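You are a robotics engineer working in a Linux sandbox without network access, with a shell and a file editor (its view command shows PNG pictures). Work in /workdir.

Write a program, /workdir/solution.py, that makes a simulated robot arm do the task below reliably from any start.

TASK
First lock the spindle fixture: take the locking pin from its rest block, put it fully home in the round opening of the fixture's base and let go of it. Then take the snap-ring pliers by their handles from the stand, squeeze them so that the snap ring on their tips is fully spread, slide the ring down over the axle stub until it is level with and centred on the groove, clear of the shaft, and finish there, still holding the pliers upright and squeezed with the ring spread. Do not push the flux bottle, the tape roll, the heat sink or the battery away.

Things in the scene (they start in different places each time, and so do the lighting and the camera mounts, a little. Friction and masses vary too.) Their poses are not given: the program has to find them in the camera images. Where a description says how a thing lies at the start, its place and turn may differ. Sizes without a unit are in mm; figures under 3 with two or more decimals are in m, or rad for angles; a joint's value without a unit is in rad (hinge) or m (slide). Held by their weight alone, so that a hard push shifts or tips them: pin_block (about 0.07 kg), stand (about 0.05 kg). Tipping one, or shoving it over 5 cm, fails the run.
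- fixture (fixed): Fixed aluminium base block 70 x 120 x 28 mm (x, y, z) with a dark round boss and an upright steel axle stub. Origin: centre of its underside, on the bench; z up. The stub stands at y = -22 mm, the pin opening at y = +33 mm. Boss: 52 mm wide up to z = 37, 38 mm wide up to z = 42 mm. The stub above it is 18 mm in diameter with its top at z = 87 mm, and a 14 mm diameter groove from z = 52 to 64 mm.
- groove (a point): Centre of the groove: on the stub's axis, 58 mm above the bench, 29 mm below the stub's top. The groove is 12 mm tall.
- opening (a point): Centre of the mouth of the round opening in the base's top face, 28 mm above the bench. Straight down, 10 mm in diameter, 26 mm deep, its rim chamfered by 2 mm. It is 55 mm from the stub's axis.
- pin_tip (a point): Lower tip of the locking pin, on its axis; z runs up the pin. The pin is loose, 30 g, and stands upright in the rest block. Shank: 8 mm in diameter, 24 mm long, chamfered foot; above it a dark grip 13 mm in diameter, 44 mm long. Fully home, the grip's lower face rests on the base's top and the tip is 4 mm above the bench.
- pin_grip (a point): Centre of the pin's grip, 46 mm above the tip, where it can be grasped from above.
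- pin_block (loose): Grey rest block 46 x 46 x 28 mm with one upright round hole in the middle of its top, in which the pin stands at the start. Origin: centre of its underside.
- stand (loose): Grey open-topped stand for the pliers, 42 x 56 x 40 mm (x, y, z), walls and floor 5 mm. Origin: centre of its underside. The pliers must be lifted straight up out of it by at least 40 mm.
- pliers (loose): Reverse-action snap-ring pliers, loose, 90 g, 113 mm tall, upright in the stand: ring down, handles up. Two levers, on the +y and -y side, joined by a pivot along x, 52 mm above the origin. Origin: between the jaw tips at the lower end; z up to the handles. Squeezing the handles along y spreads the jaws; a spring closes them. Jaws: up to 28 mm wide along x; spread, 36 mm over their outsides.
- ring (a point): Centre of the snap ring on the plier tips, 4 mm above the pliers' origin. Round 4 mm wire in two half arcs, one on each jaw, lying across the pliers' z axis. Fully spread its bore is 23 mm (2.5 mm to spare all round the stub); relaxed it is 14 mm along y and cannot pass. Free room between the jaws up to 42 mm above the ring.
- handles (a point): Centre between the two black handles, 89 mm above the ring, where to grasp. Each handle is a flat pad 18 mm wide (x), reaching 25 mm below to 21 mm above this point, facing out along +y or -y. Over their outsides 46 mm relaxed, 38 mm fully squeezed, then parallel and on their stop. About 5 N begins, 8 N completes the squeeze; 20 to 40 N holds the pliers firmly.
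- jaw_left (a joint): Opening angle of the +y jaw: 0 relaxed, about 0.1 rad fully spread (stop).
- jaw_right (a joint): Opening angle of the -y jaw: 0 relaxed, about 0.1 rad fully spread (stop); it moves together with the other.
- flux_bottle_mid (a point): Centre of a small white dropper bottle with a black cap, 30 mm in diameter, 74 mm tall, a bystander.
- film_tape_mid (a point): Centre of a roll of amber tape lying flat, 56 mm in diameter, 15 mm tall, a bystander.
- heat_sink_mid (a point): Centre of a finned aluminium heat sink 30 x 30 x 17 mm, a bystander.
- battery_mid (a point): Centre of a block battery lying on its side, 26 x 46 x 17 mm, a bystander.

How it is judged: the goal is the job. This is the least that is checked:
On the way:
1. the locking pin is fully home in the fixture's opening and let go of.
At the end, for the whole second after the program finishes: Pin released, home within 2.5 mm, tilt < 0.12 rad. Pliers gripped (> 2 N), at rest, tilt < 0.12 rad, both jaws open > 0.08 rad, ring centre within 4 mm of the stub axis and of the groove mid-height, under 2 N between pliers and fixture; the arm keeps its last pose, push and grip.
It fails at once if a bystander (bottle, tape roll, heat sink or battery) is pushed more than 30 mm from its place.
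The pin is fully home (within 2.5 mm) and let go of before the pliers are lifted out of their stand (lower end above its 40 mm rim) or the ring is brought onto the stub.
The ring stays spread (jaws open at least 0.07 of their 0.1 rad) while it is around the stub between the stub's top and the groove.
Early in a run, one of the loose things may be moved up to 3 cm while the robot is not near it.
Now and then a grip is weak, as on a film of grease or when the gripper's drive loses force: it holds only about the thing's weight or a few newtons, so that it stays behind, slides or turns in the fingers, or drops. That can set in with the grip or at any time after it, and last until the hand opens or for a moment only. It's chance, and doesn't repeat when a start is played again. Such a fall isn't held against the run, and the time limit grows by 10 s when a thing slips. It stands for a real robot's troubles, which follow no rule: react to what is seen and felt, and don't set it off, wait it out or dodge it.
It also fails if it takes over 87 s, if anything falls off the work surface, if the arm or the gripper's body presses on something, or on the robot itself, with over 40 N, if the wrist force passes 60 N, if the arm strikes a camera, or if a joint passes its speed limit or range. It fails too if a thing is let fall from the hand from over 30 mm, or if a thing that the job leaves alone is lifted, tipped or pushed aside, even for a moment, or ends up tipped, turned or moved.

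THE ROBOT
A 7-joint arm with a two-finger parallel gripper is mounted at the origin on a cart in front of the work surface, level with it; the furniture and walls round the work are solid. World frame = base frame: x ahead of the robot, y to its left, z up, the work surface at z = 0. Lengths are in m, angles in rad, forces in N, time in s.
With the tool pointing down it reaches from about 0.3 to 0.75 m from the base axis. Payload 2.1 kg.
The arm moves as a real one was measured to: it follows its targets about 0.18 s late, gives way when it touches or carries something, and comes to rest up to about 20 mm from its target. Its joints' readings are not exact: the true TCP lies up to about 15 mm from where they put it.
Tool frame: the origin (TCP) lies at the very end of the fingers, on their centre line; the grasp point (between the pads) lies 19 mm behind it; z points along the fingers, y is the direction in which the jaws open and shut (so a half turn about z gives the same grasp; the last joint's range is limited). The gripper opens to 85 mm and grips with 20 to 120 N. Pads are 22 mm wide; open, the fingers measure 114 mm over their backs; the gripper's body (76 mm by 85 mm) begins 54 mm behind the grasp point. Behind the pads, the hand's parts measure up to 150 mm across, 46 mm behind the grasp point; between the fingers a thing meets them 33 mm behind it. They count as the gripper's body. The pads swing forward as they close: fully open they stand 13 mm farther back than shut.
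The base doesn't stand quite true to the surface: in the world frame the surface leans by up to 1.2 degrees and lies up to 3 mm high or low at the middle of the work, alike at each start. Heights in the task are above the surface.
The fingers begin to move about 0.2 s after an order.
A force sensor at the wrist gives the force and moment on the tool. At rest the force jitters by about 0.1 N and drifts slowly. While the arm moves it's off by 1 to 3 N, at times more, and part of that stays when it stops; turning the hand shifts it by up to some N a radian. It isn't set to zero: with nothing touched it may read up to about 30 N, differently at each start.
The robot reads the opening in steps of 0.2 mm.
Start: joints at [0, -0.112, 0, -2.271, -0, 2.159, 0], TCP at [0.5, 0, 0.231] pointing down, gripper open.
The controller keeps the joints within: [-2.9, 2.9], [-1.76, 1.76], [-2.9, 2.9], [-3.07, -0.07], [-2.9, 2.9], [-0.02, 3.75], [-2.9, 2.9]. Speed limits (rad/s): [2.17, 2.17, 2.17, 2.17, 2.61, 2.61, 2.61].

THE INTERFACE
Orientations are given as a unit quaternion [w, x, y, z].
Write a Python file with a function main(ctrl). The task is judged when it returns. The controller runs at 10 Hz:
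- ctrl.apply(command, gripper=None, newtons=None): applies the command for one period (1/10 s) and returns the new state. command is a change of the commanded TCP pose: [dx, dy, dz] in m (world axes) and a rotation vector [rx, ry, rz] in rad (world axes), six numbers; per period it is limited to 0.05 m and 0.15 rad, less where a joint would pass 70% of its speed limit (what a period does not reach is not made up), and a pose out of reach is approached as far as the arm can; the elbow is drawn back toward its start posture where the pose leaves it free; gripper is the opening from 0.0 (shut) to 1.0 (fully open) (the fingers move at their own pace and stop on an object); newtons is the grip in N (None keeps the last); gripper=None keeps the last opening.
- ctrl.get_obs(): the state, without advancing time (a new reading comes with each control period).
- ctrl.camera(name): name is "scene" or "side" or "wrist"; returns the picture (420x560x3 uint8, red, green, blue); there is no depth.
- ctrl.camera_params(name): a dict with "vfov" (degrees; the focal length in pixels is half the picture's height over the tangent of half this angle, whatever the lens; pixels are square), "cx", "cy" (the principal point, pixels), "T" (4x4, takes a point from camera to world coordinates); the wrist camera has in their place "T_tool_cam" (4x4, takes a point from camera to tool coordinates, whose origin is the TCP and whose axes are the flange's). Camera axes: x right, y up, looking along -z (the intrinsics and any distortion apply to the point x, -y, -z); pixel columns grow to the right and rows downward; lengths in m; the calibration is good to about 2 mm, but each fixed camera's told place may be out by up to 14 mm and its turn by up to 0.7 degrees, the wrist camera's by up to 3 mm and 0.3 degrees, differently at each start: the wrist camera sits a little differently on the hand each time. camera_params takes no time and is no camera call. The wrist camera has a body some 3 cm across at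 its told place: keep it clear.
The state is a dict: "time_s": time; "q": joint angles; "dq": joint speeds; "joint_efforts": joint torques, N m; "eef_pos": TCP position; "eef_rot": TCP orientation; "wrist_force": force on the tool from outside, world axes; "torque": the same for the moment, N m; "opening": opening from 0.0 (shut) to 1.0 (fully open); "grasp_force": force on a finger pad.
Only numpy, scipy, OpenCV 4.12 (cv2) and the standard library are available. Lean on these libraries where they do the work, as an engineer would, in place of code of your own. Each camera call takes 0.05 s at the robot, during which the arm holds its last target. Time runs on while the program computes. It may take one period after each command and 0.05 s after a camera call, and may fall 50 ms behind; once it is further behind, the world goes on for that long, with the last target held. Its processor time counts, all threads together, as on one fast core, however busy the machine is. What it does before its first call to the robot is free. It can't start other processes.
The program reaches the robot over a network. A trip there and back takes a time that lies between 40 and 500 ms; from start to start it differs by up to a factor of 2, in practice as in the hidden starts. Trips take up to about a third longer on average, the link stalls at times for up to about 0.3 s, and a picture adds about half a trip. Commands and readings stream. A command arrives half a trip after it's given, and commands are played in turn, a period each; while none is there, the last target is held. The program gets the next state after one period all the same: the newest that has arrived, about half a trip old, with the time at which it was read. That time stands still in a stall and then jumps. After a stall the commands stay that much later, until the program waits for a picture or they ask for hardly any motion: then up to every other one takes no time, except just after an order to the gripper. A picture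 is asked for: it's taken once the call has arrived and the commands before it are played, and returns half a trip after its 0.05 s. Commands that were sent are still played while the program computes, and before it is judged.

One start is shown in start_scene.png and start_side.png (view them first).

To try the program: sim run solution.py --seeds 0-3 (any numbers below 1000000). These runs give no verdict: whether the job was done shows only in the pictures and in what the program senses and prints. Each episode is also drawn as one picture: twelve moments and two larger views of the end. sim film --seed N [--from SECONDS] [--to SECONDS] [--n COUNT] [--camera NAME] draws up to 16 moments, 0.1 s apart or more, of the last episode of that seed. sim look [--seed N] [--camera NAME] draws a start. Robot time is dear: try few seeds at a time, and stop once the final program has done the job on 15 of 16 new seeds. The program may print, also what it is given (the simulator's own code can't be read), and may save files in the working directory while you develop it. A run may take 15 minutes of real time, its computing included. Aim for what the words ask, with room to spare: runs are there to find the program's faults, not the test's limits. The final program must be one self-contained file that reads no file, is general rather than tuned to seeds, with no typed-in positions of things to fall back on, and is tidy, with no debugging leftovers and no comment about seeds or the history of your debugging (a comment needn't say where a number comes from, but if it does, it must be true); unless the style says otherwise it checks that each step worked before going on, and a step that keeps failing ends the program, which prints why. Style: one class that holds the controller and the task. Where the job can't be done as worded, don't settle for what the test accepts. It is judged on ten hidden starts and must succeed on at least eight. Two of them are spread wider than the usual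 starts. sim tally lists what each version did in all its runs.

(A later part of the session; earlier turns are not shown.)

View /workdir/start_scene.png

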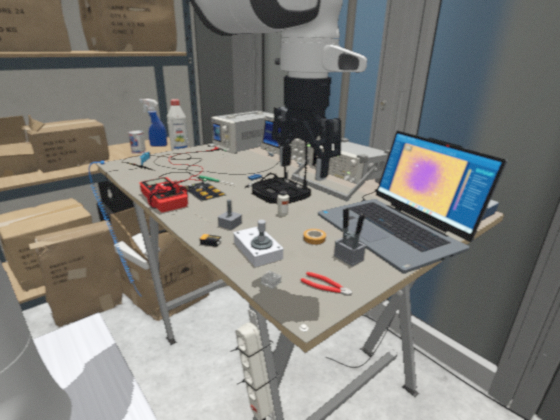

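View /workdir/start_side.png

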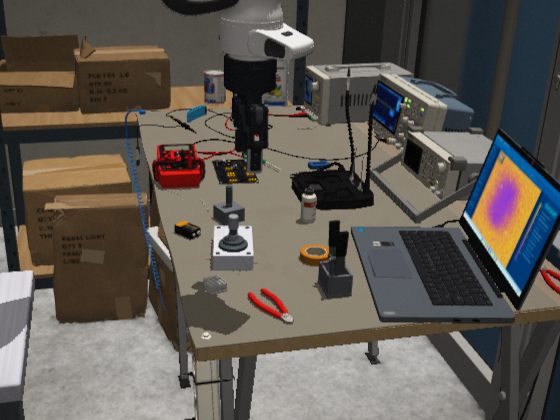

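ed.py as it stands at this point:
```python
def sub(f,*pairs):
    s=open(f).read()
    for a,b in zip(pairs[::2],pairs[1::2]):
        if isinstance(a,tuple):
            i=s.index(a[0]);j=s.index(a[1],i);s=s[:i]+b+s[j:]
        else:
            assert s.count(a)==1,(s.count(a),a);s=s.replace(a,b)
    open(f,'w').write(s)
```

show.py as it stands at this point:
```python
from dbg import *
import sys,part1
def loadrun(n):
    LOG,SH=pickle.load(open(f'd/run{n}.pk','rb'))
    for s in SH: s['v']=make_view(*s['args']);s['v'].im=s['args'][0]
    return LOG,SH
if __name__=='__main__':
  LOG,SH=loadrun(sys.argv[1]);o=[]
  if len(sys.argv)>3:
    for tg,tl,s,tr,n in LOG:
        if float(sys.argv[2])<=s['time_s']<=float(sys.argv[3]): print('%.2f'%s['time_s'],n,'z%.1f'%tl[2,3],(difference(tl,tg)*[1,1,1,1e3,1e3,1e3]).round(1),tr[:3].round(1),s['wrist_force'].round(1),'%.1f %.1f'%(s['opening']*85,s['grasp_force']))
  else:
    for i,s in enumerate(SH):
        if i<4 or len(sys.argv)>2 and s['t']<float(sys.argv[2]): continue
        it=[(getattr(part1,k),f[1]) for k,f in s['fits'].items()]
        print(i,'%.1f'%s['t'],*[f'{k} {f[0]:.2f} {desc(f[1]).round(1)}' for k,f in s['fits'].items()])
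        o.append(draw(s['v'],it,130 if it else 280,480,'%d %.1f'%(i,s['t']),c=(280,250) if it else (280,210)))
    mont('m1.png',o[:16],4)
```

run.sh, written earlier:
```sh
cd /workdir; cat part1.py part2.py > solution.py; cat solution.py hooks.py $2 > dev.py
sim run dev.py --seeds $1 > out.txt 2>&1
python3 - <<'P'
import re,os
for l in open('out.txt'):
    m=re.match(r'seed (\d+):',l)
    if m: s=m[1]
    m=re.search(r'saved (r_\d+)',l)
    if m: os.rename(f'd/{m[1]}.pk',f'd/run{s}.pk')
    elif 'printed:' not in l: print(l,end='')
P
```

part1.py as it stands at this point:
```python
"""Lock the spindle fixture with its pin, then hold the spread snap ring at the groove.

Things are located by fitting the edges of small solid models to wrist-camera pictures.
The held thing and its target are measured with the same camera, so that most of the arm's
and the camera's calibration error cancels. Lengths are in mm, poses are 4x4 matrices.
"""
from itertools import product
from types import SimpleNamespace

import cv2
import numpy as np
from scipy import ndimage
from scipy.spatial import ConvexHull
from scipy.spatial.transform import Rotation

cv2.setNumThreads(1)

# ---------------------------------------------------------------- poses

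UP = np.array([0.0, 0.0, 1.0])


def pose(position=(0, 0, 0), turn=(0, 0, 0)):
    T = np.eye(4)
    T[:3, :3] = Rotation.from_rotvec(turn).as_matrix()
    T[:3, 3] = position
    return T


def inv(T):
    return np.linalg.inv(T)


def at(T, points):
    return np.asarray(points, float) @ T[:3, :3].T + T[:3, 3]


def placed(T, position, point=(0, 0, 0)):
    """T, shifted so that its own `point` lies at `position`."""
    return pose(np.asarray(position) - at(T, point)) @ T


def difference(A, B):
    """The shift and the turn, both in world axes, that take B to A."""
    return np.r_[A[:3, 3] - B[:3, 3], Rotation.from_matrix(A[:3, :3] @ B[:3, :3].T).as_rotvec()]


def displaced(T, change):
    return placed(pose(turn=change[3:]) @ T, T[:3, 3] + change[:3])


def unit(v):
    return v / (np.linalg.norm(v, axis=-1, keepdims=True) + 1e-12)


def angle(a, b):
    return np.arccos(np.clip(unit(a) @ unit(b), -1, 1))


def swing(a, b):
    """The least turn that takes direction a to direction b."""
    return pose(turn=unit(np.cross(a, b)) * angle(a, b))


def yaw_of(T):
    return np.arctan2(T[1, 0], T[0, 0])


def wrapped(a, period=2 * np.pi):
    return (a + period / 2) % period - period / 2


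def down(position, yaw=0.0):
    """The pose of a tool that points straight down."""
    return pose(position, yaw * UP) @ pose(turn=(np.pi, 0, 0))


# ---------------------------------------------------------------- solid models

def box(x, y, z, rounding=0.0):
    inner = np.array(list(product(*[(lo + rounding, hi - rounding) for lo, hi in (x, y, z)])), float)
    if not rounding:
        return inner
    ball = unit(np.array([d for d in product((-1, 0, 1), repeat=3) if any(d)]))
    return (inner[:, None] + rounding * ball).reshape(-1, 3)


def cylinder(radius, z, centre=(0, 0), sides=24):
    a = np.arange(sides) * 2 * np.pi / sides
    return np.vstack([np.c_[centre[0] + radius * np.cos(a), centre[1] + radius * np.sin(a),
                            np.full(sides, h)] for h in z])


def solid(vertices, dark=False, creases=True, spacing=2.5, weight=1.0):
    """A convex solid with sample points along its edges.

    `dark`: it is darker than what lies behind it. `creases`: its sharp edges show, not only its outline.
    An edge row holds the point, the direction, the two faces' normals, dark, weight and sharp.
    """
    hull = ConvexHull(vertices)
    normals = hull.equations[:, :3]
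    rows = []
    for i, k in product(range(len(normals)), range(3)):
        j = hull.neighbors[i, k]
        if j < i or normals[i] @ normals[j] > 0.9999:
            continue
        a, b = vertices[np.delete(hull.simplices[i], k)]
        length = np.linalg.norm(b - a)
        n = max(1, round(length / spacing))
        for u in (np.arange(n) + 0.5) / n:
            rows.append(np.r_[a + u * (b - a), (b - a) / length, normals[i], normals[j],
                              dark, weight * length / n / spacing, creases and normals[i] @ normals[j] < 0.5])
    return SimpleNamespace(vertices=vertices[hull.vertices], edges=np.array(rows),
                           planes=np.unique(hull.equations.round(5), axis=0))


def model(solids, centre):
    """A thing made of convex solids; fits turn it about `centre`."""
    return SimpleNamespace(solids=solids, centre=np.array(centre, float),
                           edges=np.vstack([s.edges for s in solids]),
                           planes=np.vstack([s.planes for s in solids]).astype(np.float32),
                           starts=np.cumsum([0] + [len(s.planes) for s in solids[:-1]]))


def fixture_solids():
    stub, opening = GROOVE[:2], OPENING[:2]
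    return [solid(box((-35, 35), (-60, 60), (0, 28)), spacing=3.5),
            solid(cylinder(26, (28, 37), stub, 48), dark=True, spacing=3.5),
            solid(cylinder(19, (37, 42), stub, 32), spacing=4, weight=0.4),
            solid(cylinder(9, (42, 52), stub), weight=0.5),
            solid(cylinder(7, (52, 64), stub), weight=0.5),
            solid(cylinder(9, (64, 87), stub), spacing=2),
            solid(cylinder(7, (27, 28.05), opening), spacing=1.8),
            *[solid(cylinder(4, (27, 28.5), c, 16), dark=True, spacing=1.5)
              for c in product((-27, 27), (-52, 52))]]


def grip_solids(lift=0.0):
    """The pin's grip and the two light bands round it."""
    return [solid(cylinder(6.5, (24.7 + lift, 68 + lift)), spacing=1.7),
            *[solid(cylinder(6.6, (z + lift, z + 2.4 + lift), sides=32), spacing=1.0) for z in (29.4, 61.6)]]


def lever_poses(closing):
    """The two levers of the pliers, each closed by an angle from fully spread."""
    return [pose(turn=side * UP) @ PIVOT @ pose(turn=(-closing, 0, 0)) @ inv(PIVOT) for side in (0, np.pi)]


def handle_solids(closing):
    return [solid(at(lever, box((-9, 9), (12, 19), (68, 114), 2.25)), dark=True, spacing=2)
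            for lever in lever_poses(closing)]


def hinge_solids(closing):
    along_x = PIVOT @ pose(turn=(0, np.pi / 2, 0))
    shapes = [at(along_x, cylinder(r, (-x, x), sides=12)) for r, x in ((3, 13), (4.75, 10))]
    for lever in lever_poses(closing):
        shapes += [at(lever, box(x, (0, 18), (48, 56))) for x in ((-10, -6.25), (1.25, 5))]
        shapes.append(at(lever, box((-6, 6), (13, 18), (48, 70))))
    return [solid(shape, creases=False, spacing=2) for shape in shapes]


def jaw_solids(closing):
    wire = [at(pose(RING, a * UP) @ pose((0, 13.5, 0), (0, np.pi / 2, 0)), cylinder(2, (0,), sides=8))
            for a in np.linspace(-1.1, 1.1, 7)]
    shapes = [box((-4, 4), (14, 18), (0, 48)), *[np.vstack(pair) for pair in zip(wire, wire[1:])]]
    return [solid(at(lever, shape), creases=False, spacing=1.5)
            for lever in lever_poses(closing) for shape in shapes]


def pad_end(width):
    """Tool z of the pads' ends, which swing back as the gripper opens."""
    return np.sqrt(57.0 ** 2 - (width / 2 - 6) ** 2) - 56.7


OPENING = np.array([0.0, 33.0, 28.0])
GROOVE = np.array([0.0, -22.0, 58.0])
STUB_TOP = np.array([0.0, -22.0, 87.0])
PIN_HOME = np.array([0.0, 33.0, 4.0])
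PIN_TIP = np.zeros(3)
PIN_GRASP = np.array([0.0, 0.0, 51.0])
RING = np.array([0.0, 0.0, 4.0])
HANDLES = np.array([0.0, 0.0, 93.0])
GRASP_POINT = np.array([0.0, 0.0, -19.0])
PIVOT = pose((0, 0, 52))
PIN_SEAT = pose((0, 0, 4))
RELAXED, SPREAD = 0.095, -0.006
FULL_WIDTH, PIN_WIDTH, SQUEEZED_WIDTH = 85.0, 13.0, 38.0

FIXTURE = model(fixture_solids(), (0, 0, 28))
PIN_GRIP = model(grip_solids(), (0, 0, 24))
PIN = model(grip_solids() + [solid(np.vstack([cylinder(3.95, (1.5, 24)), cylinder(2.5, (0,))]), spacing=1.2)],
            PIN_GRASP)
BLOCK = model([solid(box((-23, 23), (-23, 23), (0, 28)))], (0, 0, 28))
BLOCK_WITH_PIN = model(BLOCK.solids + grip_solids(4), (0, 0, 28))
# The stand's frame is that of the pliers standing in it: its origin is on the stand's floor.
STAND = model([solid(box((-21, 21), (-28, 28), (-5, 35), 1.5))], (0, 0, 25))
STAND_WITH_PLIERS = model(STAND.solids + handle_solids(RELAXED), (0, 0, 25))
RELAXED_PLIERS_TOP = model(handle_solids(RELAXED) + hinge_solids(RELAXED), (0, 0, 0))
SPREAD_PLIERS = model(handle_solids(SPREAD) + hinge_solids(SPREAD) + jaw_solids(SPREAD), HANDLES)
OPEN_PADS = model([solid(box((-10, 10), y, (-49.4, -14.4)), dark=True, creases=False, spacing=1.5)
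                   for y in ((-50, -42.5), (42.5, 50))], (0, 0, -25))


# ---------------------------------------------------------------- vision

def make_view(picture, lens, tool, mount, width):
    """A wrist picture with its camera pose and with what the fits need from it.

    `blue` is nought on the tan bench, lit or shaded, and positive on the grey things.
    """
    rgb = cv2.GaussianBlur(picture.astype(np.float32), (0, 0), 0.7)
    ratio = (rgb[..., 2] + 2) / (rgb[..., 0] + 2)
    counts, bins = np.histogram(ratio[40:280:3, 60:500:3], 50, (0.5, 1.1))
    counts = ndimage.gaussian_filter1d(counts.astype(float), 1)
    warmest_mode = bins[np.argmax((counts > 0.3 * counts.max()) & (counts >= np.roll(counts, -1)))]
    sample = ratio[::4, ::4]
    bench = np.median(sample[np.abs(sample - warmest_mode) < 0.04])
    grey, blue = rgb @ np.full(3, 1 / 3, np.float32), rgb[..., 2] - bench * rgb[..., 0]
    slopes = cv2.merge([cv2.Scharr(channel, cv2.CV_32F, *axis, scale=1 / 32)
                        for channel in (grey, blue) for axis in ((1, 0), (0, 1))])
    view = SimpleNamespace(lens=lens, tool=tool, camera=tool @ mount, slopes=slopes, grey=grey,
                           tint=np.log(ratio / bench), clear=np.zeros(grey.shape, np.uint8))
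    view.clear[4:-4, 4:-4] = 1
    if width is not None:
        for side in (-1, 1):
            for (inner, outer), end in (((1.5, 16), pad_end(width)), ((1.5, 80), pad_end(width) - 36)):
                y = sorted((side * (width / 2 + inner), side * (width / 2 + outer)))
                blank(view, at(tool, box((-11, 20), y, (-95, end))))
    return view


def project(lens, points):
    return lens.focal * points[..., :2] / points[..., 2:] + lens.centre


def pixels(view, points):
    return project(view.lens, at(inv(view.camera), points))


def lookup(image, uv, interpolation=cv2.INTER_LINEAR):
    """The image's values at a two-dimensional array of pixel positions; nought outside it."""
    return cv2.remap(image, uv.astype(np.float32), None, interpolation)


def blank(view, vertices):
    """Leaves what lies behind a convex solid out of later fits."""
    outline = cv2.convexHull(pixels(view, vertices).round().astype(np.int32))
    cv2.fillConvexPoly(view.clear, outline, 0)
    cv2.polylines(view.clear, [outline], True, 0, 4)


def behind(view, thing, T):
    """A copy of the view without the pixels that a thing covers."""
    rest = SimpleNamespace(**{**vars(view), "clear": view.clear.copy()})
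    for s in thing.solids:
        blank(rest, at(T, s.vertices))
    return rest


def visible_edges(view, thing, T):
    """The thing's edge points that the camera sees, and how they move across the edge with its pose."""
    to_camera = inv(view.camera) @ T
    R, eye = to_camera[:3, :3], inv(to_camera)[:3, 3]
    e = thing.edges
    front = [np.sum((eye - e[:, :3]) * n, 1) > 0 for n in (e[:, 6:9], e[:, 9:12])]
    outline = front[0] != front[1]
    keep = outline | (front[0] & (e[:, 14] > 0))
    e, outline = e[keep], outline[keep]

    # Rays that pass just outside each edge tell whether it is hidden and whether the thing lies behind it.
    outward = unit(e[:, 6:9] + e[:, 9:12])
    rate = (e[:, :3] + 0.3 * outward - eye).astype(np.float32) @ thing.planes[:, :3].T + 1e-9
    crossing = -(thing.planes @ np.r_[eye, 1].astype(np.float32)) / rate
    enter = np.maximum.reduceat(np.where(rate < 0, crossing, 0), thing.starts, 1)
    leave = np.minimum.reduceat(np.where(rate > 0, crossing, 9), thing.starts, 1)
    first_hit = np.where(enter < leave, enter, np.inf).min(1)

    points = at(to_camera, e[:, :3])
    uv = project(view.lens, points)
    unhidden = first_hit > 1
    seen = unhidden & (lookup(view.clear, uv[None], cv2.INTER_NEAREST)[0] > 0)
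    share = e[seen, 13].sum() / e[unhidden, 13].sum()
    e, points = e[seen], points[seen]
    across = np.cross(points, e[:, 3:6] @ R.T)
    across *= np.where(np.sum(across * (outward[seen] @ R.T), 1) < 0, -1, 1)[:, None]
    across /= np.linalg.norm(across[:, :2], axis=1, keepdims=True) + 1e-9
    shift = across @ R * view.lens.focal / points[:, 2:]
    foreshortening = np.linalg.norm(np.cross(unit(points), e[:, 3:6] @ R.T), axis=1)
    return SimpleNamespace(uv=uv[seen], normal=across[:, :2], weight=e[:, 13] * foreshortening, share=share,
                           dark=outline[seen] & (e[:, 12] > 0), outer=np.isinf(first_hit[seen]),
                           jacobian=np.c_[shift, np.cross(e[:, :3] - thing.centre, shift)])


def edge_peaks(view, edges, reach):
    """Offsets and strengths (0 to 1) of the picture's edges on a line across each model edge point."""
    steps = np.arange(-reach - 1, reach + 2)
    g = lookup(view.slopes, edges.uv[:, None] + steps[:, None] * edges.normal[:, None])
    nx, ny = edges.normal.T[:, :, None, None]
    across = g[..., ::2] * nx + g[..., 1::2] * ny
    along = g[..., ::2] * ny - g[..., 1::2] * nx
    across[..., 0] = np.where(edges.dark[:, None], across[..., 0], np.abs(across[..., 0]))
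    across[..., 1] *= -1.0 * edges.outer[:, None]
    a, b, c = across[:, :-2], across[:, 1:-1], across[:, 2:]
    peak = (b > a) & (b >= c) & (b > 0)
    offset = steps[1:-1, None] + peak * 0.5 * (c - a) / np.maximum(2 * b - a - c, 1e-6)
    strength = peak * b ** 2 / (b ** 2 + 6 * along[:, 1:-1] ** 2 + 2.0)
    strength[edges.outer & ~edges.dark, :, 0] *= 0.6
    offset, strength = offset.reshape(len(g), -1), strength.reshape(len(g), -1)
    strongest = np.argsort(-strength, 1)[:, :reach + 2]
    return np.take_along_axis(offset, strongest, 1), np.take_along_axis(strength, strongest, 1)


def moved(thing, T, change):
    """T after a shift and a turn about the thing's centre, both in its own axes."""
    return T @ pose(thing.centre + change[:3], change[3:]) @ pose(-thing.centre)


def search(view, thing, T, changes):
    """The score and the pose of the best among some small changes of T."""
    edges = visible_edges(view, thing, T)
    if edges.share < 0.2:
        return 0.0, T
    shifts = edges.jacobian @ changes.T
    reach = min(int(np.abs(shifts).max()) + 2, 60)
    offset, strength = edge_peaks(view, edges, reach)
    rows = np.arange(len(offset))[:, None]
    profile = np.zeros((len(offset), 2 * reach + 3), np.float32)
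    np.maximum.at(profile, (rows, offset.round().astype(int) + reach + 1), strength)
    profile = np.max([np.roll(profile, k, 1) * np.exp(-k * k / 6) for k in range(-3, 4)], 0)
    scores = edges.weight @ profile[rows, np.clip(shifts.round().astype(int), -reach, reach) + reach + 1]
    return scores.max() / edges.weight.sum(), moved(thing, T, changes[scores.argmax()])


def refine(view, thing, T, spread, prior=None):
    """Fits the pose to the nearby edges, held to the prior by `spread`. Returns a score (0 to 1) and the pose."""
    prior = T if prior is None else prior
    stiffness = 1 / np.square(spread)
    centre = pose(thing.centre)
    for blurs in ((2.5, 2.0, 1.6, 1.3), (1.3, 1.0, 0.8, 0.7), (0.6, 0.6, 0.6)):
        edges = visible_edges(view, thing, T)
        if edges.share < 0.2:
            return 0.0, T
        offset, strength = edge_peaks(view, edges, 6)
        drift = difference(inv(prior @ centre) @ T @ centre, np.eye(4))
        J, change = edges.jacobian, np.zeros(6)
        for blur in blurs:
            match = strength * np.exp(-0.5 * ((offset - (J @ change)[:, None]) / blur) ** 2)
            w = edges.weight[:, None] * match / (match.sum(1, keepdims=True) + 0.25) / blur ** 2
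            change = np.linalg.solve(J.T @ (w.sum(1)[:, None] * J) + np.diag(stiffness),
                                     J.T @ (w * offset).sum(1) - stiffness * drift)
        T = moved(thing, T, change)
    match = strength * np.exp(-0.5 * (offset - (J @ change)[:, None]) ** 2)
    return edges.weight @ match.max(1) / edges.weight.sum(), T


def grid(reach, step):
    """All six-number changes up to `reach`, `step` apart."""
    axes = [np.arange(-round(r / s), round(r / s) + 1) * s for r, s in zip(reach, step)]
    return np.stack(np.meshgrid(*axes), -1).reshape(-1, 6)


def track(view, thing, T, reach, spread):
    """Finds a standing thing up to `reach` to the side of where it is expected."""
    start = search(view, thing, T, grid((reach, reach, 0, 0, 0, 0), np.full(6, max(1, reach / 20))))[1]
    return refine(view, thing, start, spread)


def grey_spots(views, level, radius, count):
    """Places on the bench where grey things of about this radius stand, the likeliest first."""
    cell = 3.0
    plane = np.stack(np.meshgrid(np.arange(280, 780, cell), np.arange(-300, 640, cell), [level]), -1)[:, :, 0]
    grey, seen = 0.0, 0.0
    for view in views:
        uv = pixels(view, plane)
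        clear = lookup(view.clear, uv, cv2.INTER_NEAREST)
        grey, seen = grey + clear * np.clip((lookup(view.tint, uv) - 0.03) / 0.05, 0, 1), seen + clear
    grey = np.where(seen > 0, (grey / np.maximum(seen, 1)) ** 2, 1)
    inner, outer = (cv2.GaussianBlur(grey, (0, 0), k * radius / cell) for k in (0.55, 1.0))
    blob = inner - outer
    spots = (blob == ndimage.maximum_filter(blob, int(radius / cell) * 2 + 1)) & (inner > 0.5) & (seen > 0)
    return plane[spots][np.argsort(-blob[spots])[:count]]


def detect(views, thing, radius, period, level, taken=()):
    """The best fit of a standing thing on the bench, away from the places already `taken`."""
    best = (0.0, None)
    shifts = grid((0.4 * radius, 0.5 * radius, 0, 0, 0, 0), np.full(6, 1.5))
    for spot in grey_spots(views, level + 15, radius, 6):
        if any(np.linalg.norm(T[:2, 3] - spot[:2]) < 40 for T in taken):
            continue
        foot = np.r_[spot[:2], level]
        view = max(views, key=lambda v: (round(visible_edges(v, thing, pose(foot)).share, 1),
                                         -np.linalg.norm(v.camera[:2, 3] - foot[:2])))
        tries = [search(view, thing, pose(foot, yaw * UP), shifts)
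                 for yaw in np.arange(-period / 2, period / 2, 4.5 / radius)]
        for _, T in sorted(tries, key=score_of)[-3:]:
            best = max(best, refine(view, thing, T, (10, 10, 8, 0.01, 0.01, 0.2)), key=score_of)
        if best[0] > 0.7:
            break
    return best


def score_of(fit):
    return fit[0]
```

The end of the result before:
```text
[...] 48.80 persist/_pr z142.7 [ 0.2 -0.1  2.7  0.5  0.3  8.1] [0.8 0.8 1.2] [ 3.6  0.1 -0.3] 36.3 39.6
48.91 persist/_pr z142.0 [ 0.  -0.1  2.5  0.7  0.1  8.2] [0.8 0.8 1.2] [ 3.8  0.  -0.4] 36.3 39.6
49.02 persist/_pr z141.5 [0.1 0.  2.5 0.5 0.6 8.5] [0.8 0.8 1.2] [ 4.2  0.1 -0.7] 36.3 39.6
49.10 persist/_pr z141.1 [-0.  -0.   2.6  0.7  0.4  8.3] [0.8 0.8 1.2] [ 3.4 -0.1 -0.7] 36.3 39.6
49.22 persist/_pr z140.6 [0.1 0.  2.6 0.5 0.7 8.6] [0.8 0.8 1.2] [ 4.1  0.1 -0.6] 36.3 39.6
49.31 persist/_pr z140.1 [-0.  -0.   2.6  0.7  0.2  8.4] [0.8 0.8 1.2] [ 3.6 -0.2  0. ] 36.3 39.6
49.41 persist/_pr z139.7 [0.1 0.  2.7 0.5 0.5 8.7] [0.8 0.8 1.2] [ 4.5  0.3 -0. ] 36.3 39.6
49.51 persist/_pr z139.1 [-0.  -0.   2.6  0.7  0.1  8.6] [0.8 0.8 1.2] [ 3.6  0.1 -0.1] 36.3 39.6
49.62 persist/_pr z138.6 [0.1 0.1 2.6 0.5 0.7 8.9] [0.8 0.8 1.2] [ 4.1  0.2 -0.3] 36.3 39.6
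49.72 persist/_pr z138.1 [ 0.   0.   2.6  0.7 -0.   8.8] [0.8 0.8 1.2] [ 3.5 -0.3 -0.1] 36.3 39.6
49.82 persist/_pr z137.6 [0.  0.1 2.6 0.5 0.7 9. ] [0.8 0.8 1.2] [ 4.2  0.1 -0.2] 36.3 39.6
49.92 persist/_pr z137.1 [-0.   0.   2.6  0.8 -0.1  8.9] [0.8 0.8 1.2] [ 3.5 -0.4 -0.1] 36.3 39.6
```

```bash
cd /workdir; python3 - <<'E'
from ed import sub
sub('part1.py','cylinder(6.5, (24.7','cylinder(6.35, (24.7','cylinder(6.6,','cylinder(6.45,','cylinder(3.95,','cylinder(3.87,',
'box((-9, 9), (12, 19), (68, 114), 2.25)','box((-8.9, 8.9), (11.85, 18.75), (68.3, 113.8), 2.25)',
'((3, 13), (4.75, 10))','((3, 12.85), (4.7, 9.9))','box(x, (0, 18), (48, 56))) for x in ((-10, -6.25), (1.25, 5))','box(x, (0, 17.8), (48, 56))) for x in ((-9.9, -6.2), (1.25, 4.95))',
'(13, 18), (48, 70)','(12.85, 17.8), (48, 70)','(14, 18), (0, 48)','(13.85, 17.8), (0, 48)','(0, 13.5, 0)','(0, 13.35, 0)')
E
python3 - <<'E'
from show import *
for n in(3,4):
  LOG,SH=loadrun(n)
  for k,m in(('SPREAD_PLIERS',SPREAD_PLIERS),('PIN',PIN)):
    I=[i for i,s in enumerate(SH) if k in s['fits']];print(desc(SH[I[0]]['held']))
    for i in I:
        v=SH[i]['v'];s,T=refine(v,m,SH[i]['fits'][k][1],(5,5,5,.1,.1,.1));s,T=refine(v,m,T,(5,5,5,.1,.1,.1));print(i,'%.3f'%s,desc(inv(v.tool)@T),desc(inv(SH[i]['fits']['FIXTURE'][1])@T))
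E
time bash run.sh 5-12
```

```text
[-2.79  0.39 77.37  7.23  2.07  0.14]
13 0.523 [-1.08 -2.29 78.45  5.89 22.77 -0.16] [  2.89 -18.07 111.41   1.4  -20.16  -2.64]
14 0.484 [-1.2  -2.24 78.4   7.17 22.22 -0.1 ] [ -0.15 -23.63  91.05   0.38   2.17  -2.68]
15 0.488 [-1.25 -2.24 78.35  7.54 22.3  -0.2 ] [ -0.23 -22.2   91.61   0.81   1.02  -2.49]
16 0.456 [-1.27 -2.33 78.44  8.76 23.02 -0.1 ] [ -0.42 -22.45  54.97  -3.44  -1.42  -2.4 ]
17 0.435 [-1.62 -2.26 78.31 11.3  22.09  0.08] [  1.36 -22.39  41.2  -10.85   1.55  -2.55]
[ -0.92   0.27  32.08   3.92 -12.13  -0.57]
6 0.759 [ 0.12 -0.3  32.22 10.46  2.6  -2.36] [ -4.37  31.32 127.97  15.66   3.55  89.07]
7 0.688 [ 0.05 -0.32 32.22 11.81  3.09 -3.3 ] [ 0.42 31.44 35.56  6.37 -1.16 89.35]
8 0.689 [ 0.07 -0.33 32.33 12.78  3.33 -3.23] [ 0.2  32.62 35.36  7.76 -1.21 89.38]
9 0.605 [ 0.12 -0.44 32.32 11.89  5.29 -2.96] [-0.37 33.14  2.55  6.82 -6.62 89.27]
[-3.17  1.71 77.02  7.09 -5.02  0.67]
13 0.525 [-1.87 -1.05 78.04  9.78 11.05 -0.38] [  0.35 -18.62 111.37  11.25  -7.36  17.61]
14 0.504 [-1.99 -0.95 77.99 10.77  9.5  -0.14] [  0.89 -22.84  90.6    4.33  -1.22  17.8 ]
15 0.513 [-1.99 -0.97 78.03 11.45  9.8  -0.17] [ -0.   -22.57  91.67  -0.06   1.08  18.05]
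16 0.477 [-2.02 -0.95 77.73  9.26  9.31  0.03] [  0.42 -22.9   55.22  -7.78   1.18  17.8 ]
17 0.478 [-2.09 -1.02 77.81 11.06 10.3  -0.09] [ -0.03 -22.44  55.18  -2.82   2.32  17.71]
18 0.454 [-2.21 -0.99 77.78 11.97  9.99 -0.08] [  0.71 -20.75  41.6   -9.93  -3.15  17.71]
[ -0.86  -0.14  32.12  -2.7  -12.03  -0.09]
6 0.725 [-0.94 -0.24 33.4  12.93  1.43 -3.  ] [  2.65  28.01 123.63   6.78   9.52  77.73]
7 0.678 [-0.87 -0.22 33.74 14.8   0.83 -3.48] [ 1.45 32.23 34.06 -2.37 -7.05 78.56]
8 0.680 [-0.94 -0.21 33.49 13.39  0.75 -2.84] [-0.34 33.36 34.36  4.35  0.18 78.15]
9 0.626 [-0.83 -0.29 33.72 13.65  2.12 -2.41] [-0.15 33.54  0.92  5.12  0.3  77.72]
seed 5: ran (47.72 s, 0.85 s of it while the program computed)
  peaks (forces smoothed over 0.04 s; joint_speed as a share of its limit): {'wrist_N': 5.6, 'joint_speed': 0.59}
       miss 19.6 [ 2.1 -2.4 -0.6] {'PIN': 0.65, 'FIXTURE': 0.7} [-0.3 -0.2 32.8 27.7  0.7 -1.3]
       miss 21.0 [ 0.6 -0.6  0.1] {'PIN': 0.66, 'FIXTURE': 0.7} [-0.3 -0.3 33.  28.9  1.4 -1.8]
       miss 24.2 [ 0.2  1.7 -2. ] {'PIN': 0.66, 'FIXTURE': 0.7} [-0.3 -0.3 33.  28.9  1.4 -1.8]
    [ 26.7 s] the pin is home and let go of
       miss 39.4 [ 1.1 -0.9 -0.7] {'SPREAD_P': 0.51, 'FIXTURE': 0.81} [-1.2 -0.7 79.7  5.   8.1  0.1]
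       miss 41.0 [-0.   0.4  0. ] {'SPREAD_P': 0.51, 'FIXTURE': 0.81} [-1.2 -0.8 79.8  5.5  8.3  0. ]
       miss 44.5 [ 0.7 -0.9  0.2] {'SPREAD_P': 0.47, 'FIXTURE': 0.79} [-1.  -0.5 79.7  2.1  5.5  0.2]
       miss 45.9 [-0.1  0.5 -0. ] {'SPREAD_P': 0.47, 'FIXTURE': 0.79} [-1.1 -0.7 79.5  2.1  7.1  0.1]
    [ 46.3 s] done: the pin is home and the spread ring is held at the groove
    grip [(12.6, 35, 11.9), (24.8, 0, 21.6), (33.2, 6, 46.0), (33.3, 38, 36.3)]
seed 6: ran (47.66 s, 1.36 s of it while the program computed)
  peaks (forces smoothed over 0.04 s; joint_speed as a share of its limit): {'wrist_N': 6.18, 'joint_speed': 0.68}
       miss 18.7 [ 1.9 -1.8 -0.2] {'PIN': 0.65, 'FIXTURE': 0.74} [-0.5 -0.2 33.1 18.2 -0.2 -1.4]
       miss 20.1 [ 0.5 -0.8 -0.3] {'PIN': 0.66, 'FIXTURE': 0.75} [-0.4 -0.2 33.1 18.3 -0.1 -2. ]
       miss 23.4 [ 0.3  1.7 -1.8] {'PIN': 0.66, 'FIXTURE': 0.75} [-0.4 -0.2 33.1 18.3 -0.1 -2. ]
    [ 26.1 s] the pin is home and let go of
       miss 38.8 [ 0.7 -1.  -1. ] {'SPREAD_P': 0.5, 'FIXTURE': 0.8} [-1.9 -1.5 78.4  7.6 14.8 -0.1]
       miss 40.6 [-0.2  0.6 -0.5] {'SPREAD_P': 0.5, 'FIXTURE': 0.81} [-1.7 -1.5 78.8  8.6 15.4 -0.2]
       miss 44.4 [ 0.9 -1.  -0.5] {'SPREAD_P': 0.47, 'FIXTURE': 0.8} [-1.6 -1.5 79.   7.8 14.7 -0.1]
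       miss 45.8 [ 0.   0.1 -0.3] {'SPREAD_P': 0.47, 'FIXTURE': 0.8} [-1.7 -1.6 79.   9.8 15.9 -0.2]
    [ 46.2 s] done: the pin is home and the spread ring is held at the groove
    grip [(12.8, 28, 12.1), (12.9, 35, 11.9), (24.1, 0, 18.9), (33.1, 38, 36.3)]
seed 7: ran (49.0 s, 0.69 s of it while the program computed)
  peaks (forces smoothed over 0.04 s; joint_speed as a share of its limit): {'wrist_N': 4.56, 'joint_speed': 0.45}
       miss 19.9 [ 1.3 -1.5 -0.3] {'PIN': 0.68, 'FIXTURE': 0.67} [-0.  -0.1 31.7  9.4  1.  -0.5]
       miss 20.9 [ 0.4 -0.  -0.3] {'PIN': 0.67, 'FIXTURE': 0.68} [ 0.1 -0.2 31.9  9.1  1.8 -0.5]
       miss 24.7 [ 0.2  0.5 -6. ] {'PIN': 0.67, 'FIXTURE': 0.68} [ 0.1 -0.2 31.9  9.1  1.8 -0.5]
    [ 27.2 s] the pin is home and let go of
       miss 39.5 [ 0.9 -1.4 -1.1] {'SPREAD_P': 0.46, 'FIXTURE': 0.77} [-1.1 -1.  78.5  4.9  9.9  0. ]
       miss 41.2 [ 0.3  0.3 -0.7] {'SPREAD_P': 0.48, 'FIXTURE': 0.77} [-0.9 -1.  79.   6.8 10.4 -0. ]
       miss 45.5 [ 1.1 -0.6 -0.8] {'SPREAD_P': 0.45, 'FIXTURE': 0.77} [-0.8 -0.9 79.2  6.7  9.4  0.1]
       miss 47.2 [ 0.3 -0.  -0.1] {'SPREAD_P': 0.46, 'FIXTURE': 0.77} [-0.8 -1.  79.3  7.6  9.8  0.1]
    [ 47.6 s] done: the pin is home and the spread ring is held at the groove
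    grip [(13.2, 35, 11.9), (13.5, 25, 12.1), (25.3, 0, 21.8), (33.6, 6, 47.1), (33.7, 40, 36.1)]
seed 8: ran (55.23 s, 0.77 s of it while the program computed)
  peaks (forces smoothed over 0.04 s; joint_speed as a share of its limit): {'wrist_N': 4.55, 'joint_speed': 0.69}
       miss 22.2 [ 0.  -3.2  0.4] {'PIN': 0.63, 'FIXTURE': 0.75} [-0.7 -0.1 32.7 30.5  0.1  0. ]
       miss 23.7 [-0.  -0.1  0. ] {'PIN': 0.64, 'FIXTURE': 0.74} [-0.7 -0.1 32.8 31.3  0.6  0. ]
       miss 27.5 [ 0.5  0.6 -6.4] {'PIN': 0.64, 'FIXTURE': 0.74} [-0.7 -0.1 32.8 31.3  0.6  0. ]
    [ 30.5 s] the pin is home and let go of
       miss 45.8 [-0.  -0.8 -1.2] {'SPREAD_P': 0.52, 'FIXTURE': 0.77} [-2.9  0.6 78.5  6.7 -4.7  0.1]
       miss 47.5 [ 0.8  0.6 -0.5] {'SPREAD_P': 0.52, 'FIXTURE': 0.75} [-2.7  0.7 78.9  6.5 -5.4 -0. ]
       miss 49.5 [-0.4 -0.2 -0.2] {'SPREAD_P': 0.53, 'FIXTURE': 0.77} [-2.8  0.7 79.1  9.  -5.1  0. ]
       miss 53.3 [ 0.1 -0.9 -0.3] {'SPREAD_P': 0.48, 'FIXTURE': 0.81} [-2.7  0.7 79.2  8.2 -5.2  0. ]
    [ 53.7 s] done: the pin is home and the spread ring is held at the groove
    grip [(15.8, 35, 11.9), (16.0, 27, 12.1), (16.1, 11, 12.5), (28.3, 0, 17.4), (39.3, 6, 46.0), (39.4, 39, 36.1)]
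seed 9: ran (48.24 s, 1.44 s of it while the program computed)
  peaks (forces smoothed over 0.04 s; joint_speed as a share of its limit): {'wrist_N': 5.66, 'joint_speed': 0.63}
       miss 19.6 [ 0.5 -4.  -0.5] {'PIN': 0.63, 'FIXTURE': 0.72} [-0.  -0.4 32.5 29.6  2.1 -1.9]
       miss 20.9 [-0.1 -0.2 -0.4] {'PIN': 0.66, 'FIXTURE': 0.72} [ 0.1 -0.3 32.7 31.   1.1 -2.3]
       miss 24.3 [ 0.6  1.1 -1.7] {'PIN': 0.66, 'FIXTURE': 0.72} [ 0.1 -0.3 32.7 31.   1.1 -2.3]
    [ 26.9 s] the pin is home and let go of
       miss 42.8 [-0.8  0.2 -0.1] {'SPREAD_P': 0.46, 'FIXTURE': 0.75} [-1.7 -0.4 80.6  7.2  5.4 -0.2]
       miss 46.2 [ 0.1 -0.5  0.3] {'SPREAD_P': 0.44, 'FIXTURE': 0.77} [-1.8 -0.2 80.5  6.5  2.5  0.3]
    [ 46.8 s] done: the pin is home and the spread ring is held at the groove
    grip [(13.2, 35, 11.9), (24.9, 0, 17.8), (36.2, 6, 48.4), (36.3, 39, 36.1)]
seed 10: ran (49.86 s, 0.75 s of it while the program computed)
  peaks (forces smoothed over 0.04 s; joint_speed as a share of its limit): {'wrist_N': 6.05, 'joint_speed': 0.41}
       miss 20.2 [ 1.8 -1.6 -0. ] {'PIN': 0.69, 'FIXTURE': 0.73} [-0.7 -0.2 32.8  5.4  1.7 -1.2]
       miss 21.5 [-0.2  0.  -0. ] {'PIN': 0.69, 'FIXTURE': 0.71} [-0.7 -0.2 32.9  7.2  1.3 -1.6]
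       miss 24.8 [ 0.5  1.1 -1.5] {'PIN': 0.69, 'FIXTURE': 0.71} [-0.7 -0.2 32.9  7.2  1.3 -1.6]
    [ 27.6 s] the pin is home and let go of
       miss 41.2 [ 1.5 -1.5 -1.1] {'SPREAD_P': 0.53, 'FIXTURE': 0.79} [-0.9 -2.3 78.6  6.4 22.6 -0.4]
       miss 43.0 [-0.1  0.5 -0.7] {'SPREAD_P': 0.54, 'FIXTURE': 0.79} [-0.7 -2.3 79.2  7.5 23.1 -0.3]
       miss 46.7 [ 1.  -0.8 -0.2] {'SPREAD_P': 0.49, 'FIXTURE': 0.78} [-0.5 -2.4 79.4  7.  24.  -0.3]
       miss 48.0 [ 0.5 -0.  -0.3] {'SPREAD_P': 0.49, 'FIXTURE': 0.79} [-0.6 -2.4 79.5  8.3 23.7 -0.3]
    [ 48.4 s] done: the pin is home and the spread ring is held at the groove
    grip [(13.1, 35, 11.9), (25.4, 0, 13.4), (34.9, 6, 48.4), (35.0, 39, 36.3)]
seed 11: ran (49.33 s, 1.11 s of it while the program computed)
  peaks (forces smoothed over 0.04 s; joint_speed as a share of its limit): {'wrist_N': 6.69, 'joint_speed': 0.58}
       miss 20.2 [ 3.2 -2.5  0.1] {'PIN': 0.67, 'FIXTURE': 0.7} [-1.1 -0.2 32.9 22.1  2.3 -1.2]
       miss 22.2 [-0.1 -0.1 -0.1] {'PIN': 0.68, 'FIXTURE': 0.72} [-0.9 -0.2 33.  21.1  2.1 -1.6]
       miss 25.5 [ 0.4  1.7 -1.9] {'PIN': 0.68, 'FIXTURE': 0.72} [-0.9 -0.2 33.  21.1  2.1 -1.6]
    [ 28.3 s] the pin is home and let go of
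       miss 42.4 [-0.2  0.3 -0.1] {'SPREAD_P': 0.52, 'FIXTURE': 0.81} [-2.4 -0.7 79.7 10.7  7.7 -0.3]
       miss 46.1 [ 0.9 -0.8 -0.3] {'SPREAD_P': 0.46, 'FIXTURE': 0.8} [-2.4 -0.6 79.7  9.7  5.9 -0.2]
       miss 47.4 [ 0.3 -0.3 -0.2] {'SPREAD_P': 0.46, 'FIXTURE': 0.79} [-2.4 -0.6 79.7 10.5  6.5 -0.3]
    [ 47.8 s] done: the pin is home and the spread ring is held at the groove
    grip [(14.0, 35, 11.9), (26.2, 0, 20.2), (35.7, 6, 46.0), (35.8, 38, 36.3)]
seed 12: ran (55.18 s, 0.62 s of it while the program computed)
  peaks (forces smoothed over 0.04 s; joint_speed as a share of its limit): {'wrist_N': 6.23, 'joint_speed': 0.4}
       miss 19.6 [ 1.8 -2.4  0.2] {'PIN': 0.47, 'FIXTURE': 0.7} [ -3.6   0.1  32.5  24.  -10.8  -1.9]
       miss 21.5 [-0.3  1.3 -0.3] {'PIN': 0.58, 'FIXTURE': 0.69} [ -2.5  -0.1  32.7 -12.6  -2.   -2.6]
       miss 23.3 [-0.   0.6 -0.3] {'PIN': 0.61, 'FIXTURE': 0.69} [ -2.4  -0.1  32.9 -12.8   0.4  -3.1]
       miss 25.6 [-0.6  0.1  4.2] {'PIN': 0.61, 'FIXTURE': 0.69} [ -2.4  -0.1  32.9 -12.8   0.4  -3.1]
    [ 25.6 s] lock_spindle: the pin stopped 4.2 mm short of home
       miss 31.0 [ 2.6 -2.1  0.5] {'PIN': 0.62, 'FIXTURE': 0.7} [ -2.3  -0.1  33.1 -12.1   1.   -4.4]
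       miss 32.1 [ 0.1 -0.4  0.2] {'PIN': 0.6, 'FIXTURE': 0.69} [ -2.3  -0.1  33.3 -11.5   0.6  -2.4]
       miss 34.7 [-0.1 -0.2  3.7] {'PIN': 0.6, 'FIXTURE': 0.69} [ -2.3  -0.1  33.3 -11.5   0.6  -2.4]
    [ 34.7 s] lock_spindle: the pin stopped 3.7 mm short of home
       miss 40.5 [ 2.5 -2.   0.4] {'PIN': 0.61, 'FIXTURE': 0.69} [ -2.1  -0.1  33.6 -10.3   0.5  -3.9]
       miss 41.7 [-0.  -0.3  0.2] {'PIN': 0.61, 'FIXTURE': 0.69} [-2.1 -0.1 33.7 -9.3  0.5 -4.7]
       miss 44.3 [-0.3  0.3  3.3] {'PIN': 0.61, 'FIXTURE': 0.69} [-2.1 -0.1 33.7 -9.3  0.5 -4.7]
    [ 44.3 s] lock_spindle: the pin stopped 3.3 mm short of home
       miss 49.1 [ 2.7 -2.   0.4] {'PIN': 0.62, 'FIXTURE': 0.69} [-1.9 -0.1 34.  -9.  -0.3 -3.2]
       miss 50.7 [-0.  -0.3  0.1] {'PIN': 0.61, 'FIXTURE': 0.69} [-2.  -0.1 34.2 -7.6 -0.  -4. ]
       miss 53.4 [-0.2  0.3  2.8] {'PIN': 0.61, 'FIXTURE': 0.69} [-2.  -0.1 34.2 -7.6 -0.  -4. ]
    [ 53.4 s] lock_spindle: the pin stopped 2.8 mm short of home
    [ 53.4 s] stopped: 4 attempts failed at lock_spindle: the pin stopped 2.8 mm short of home
    grip [(12.8, 35, 11.9), (13.5, 5, 12.8), (13.6, 36, 11.7)]
seed 5 drawn, picture: /workdir/pics/film_28_5.png
seed 6 drawn, picture: /workdir/pics/film_28_6.png
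seed 7 drawn, picture: /workdir/pics/film_28_7.png
seed 8 drawn, picture: /workdir/pics/film_28_8.png
seed 9 drawn, picture: /workdir/pics/film_28_9.png
seed 10 drawn, picture: /workdir/pics/film_28_10.png
seed 11 drawn, picture: /workdir/pics/film_28_11.png
seed 12 drawn, picture: /workdir/pics/film_28_12.png
8 run

real	4m19.609s
user	0m0.063s
sys	0m0.023s
```

```bash
cd /workdir; python3 - <<'E'
from show import *
o=[]
for n in(12,7,8,9):
  LOG,SH=loadrun(n)
  I=[i for i,s in enumerate(SH) if 'PIN' in s['fits']][:2];H=SH[I[0]]['held'];print(desc(H))
  for i in I:
    v=SH[i]['v'];r=[]
    for sl in(0,4,8,12):
        T=v.tool@H@pose((0,0,-sl));T=search(v,PIN,T,grid((4,2,0,0,.1,0),(.5,1,1,1,.02,1)))[1]
        s,T=refine(v,PIN,T,(5,5,5,.1,.1,.1));s,T=refine(v,PIN,T,(5,5,5,.1,.1,.1));print(n,i,sl,'%.3f'%s,desc(inv(v.tool)@T));r.append((s,T))
    if n==12:o+=[draw(v,[(PIN,SH[i]['fits']['PIN'][1])],70,480,c=(280,300)),draw(v,[(PIN,max(r,key=score_of)[1])],70,480,c=(280,300))]
mont('m1.png',o,4)
E
python3 show.py 12 13 14.2;python3 show.py 8 15.6 16.5
```

View /workdir/m1.png

View /workdir/pics/film_28_9.png

```text
[ -1.11   0.82  32.17   7.69 -17.47  -0.58]
12 6 0 0.772 [ 0.26 -0.09 40.3  15.45 -1.74 -3.89]
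12 6 4 0.772 [ 0.26 -0.09 40.3  15.44 -1.73 -3.92]
12 6 8 0.773 [ 0.26 -0.09 40.3  15.43 -1.73 -3.91]
12 6 12 0.773 [ 0.27 -0.09 40.31 15.49 -1.7  -3.87]
12 7 0 0.670 [ 0.16 -0.15 40.11 15.04 -0.97 -3.22]
12 7 4 0.670 [ 0.16 -0.15 40.11 15.03 -0.96 -3.21]
12 7 8 0.673 [ 0.14 -0.15 40.07 14.91 -1.04 -3.5 ]
12 7 12 0.673 [ 0.15 -0.15 40.08 14.94 -1.06 -3.51]
[ -0.8    0.49  31.39   5.37 -15.55  -0.52]
7 6 0 0.695 [ 0.32 -0.13 32.5  12.44  1.33 -0.86]
7 6 4 0.694 [ 0.32 -0.13 32.51 12.44  1.33 -0.86]
7 6 8 0.695 [ 0.35 -0.13 32.6  12.87  1.28 -1.55]
7 6 12 0.387 [  2.81  -0.24  37.5  -68.55   5.06  -1.81]
7 7 0 0.684 [ 0.34 -0.1  32.69 14.03  0.82 -1.09]
7 7 4 0.685 [ 0.35 -0.1  32.7  13.99  0.86 -1.25]
7 7 8 0.675 [ 0.33 -0.1  32.65 13.8   0.96 -0.37]
7 7 12 0.376 [  0.31  -0.09  32.53 -48.33   4.27  -2.31]
[ -1.29   0.18  32.44  22.79 -15.39  -0.08]
8 6 0 0.737 [-0.27 -0.14 33.87 35.76  1.29 -0.61]
8 6 4 0.737 [-0.26 -0.14 33.88 35.82  1.3  -0.69]
8 6 8 0.429 [  2.39  -0.24  31.45 -83.83   6.    -0.01]
8 6 12 0.340 [  1.11  -0.14  36.49 -67.48   6.83  -3.3 ]
8 7 0 0.628 [-0.38 -0.1  33.53 33.97 -0.11 -1.26]
8 7 4 0.626 [-0.37 -0.11 33.53 34.   -0.03 -1.09]
8 7 8 0.536 [-4.78  0.14 32.24 88.26 -3.85 -2.55]
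8 7 12 0.348 [ -2.56   0.05  29.13 -39.31  -0.62  -4.76]
[ -1.65   0.14  31.96  25.17 -13.    -0.52]
9 6 0 0.725 [ 0.5  -0.35 34.08 38.44  1.74 -4.22]
9 6 4 0.725 [ 0.5  -0.35 34.08 38.43  1.75 -4.2 ]
9 6 8 0.483 [ 3.24 -0.59 39.04 24.01  5.89 -1.59]
9 6 12 0.352 [  3.45  -0.46  40.03 -60.37   2.48  -3.4 ]
9 7 0 0.631 [ 0.5  -0.43 34.06 38.36  2.95 -2.59]
9 7 4 0.631 [ 0.5  -0.43 34.06 38.3   2.92 -2.48]
9 7 8 0.329 [ 0.82 -0.34 39.14 16.93  1.91 -3.19]
9 7 12 0.301 [  0.84  -0.14  34.97 -35.43  -4.79  -2.93]
13.03 take_pin/move z44.9 [  0.7   0.4  -5.8  -2.   -4.8 -10.1] [-1.   0.7  1.3] [ 3.5 10.  -2.6] 11.9 35.1
13.12 take_pin/move z44.9 [  1.    0.4 -11.7  -5.2  -3.9  -9.3] [-1.1  0.7  1.3] [ 3.   9.7 -1.9] 11.9 35.2
13.22 take_pin/move z45.2 [  0.8   0.5 -17.8  -4.9  -3.6  -9.1] [-1.2  0.6  1.3] [ 3.3  9.6 -3.1] 11.9 35.1
13.31 take_pin/move z46.2 [  0.7   0.2 -22.6  -5.2  -2.9  -9.4] [-1.2  0.6  1.3] [ 3.4  9.5 -2.9] 11.9 35.1
13.41 take_pin/move z48.4 [  0.3  -0.2 -24.7  -6.6  -0.8  -9.6] [-1.2  0.6  1.3] [ 4.  10.4 -3.4] 11.9 35.0
13.53 take_pin/move z55.1 [ -0.   -0.4 -19.7  -6.7  -0.1  -9.7] [-1.2  0.6  1.3] [ 3.3  8.9 -2.6] 12.8 4.8
13.62 rise/move z61.2 [  0.1  -0.1 -19.2  -6.   -0.7  -9.8] [-1.2  0.6  1.3] [ 4.6 10.  -3.4] 11.7 36.2
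13.72 rise/move z68.6 [  0.1  -0.  -26.2  -5.   -1.9 -10. ] [-1.2  0.6  1.3] [ 2.6  8.6 -1.9] 11.7 36.8
13.82 rise/move z73.6 [  0.3   0.2 -41.   -4.4  -2.3 -10. ] [-1.2  0.6  1.3] [ 3.4  9.2 -2.4] 11.7 36.8
13.91 rise/move z76.8 [  0.4   0.4 -59.4  -2.9  -4.  -10.1] [-1.2  0.6  1.3] [ 3.3  9.5 -1.7] 11.7 36.8
14.03 rise/move z81.7 [ -0.7  -0.5 -74.3  -6.6   0.7 -10.1] [-1.2  0.6  1.3] [ 4.   9.4 -3.8] 11.7 36.9
14.12 rise/move z92.3 [ -0.9  -0.8 -78.1  -8.    1.7 -10.2] [-1.2  0.6  1.3] [ 4.1 10.1 -3.8] 11.7 36.9
15.61 take_pin/grip z48.2 [ 0.5  0.1  0.3  5.2  3.5 -2.1] [ 0.5 -0.5  0.6] [4.2 1.1 6. ] 31.7 0.0
15.70 take_pin/grip z48.3 [ 0.5  0.   0.4  5.4  3.1 -2.4] [ 0.5 -0.5  0.6] [4.2 0.5 6.3] 18.0 0.0
15.81 take_pin/grip z48.4 [ 0.6  0.1  0.5  5.2  3.3 -1.7] [ 0.5 -0.5  0.6] [4.6 0.8 6. ] 11.9 34.7
15.91 take_pin/move z48.4 [ 0.5 -0.1 -1.2  5.4  3.1 -1.9] [ 0.4 -0.5  0.6] [4.2 0.8 6.3] 11.9 34.7
16.00 take_pin/move z48.4 [ 0.6 -0.2 -5.5  5.1  3.3 -1.2] [ 0.4 -0.5  0.6] [4.5 1.2 6. ] 12.1 27.4
16.11 take_pin/move z48.3 [  0.5  -0.5 -11.4   5.4   3.2  -1.6] [ 0.3 -0.5  0.6] [4.  0.8 6.4] 12.5 11.3
16.20 take_pin/move z48.4 [  0.6  -0.5 -17.7   5.2   3.4  -0.8] [ 0.3 -0.6  0.6] [4.5 0.8 5.3] 12.5 11.0
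16.30 take_pin/move z49.7 [  0.2  -0.7 -22.3   5.5   4.   -1.2] [ 0.3 -0.6  0.6] [3.7 0.6 6.3] 12.5 11.0
16.41 take_pin/move z51.8 [ -0.5  -0.5 -24.5   5.8   9.1  -0.1] [ 0.3 -0.6  0.6] [4.5 0.9 4.7] 12.5 11.0
```

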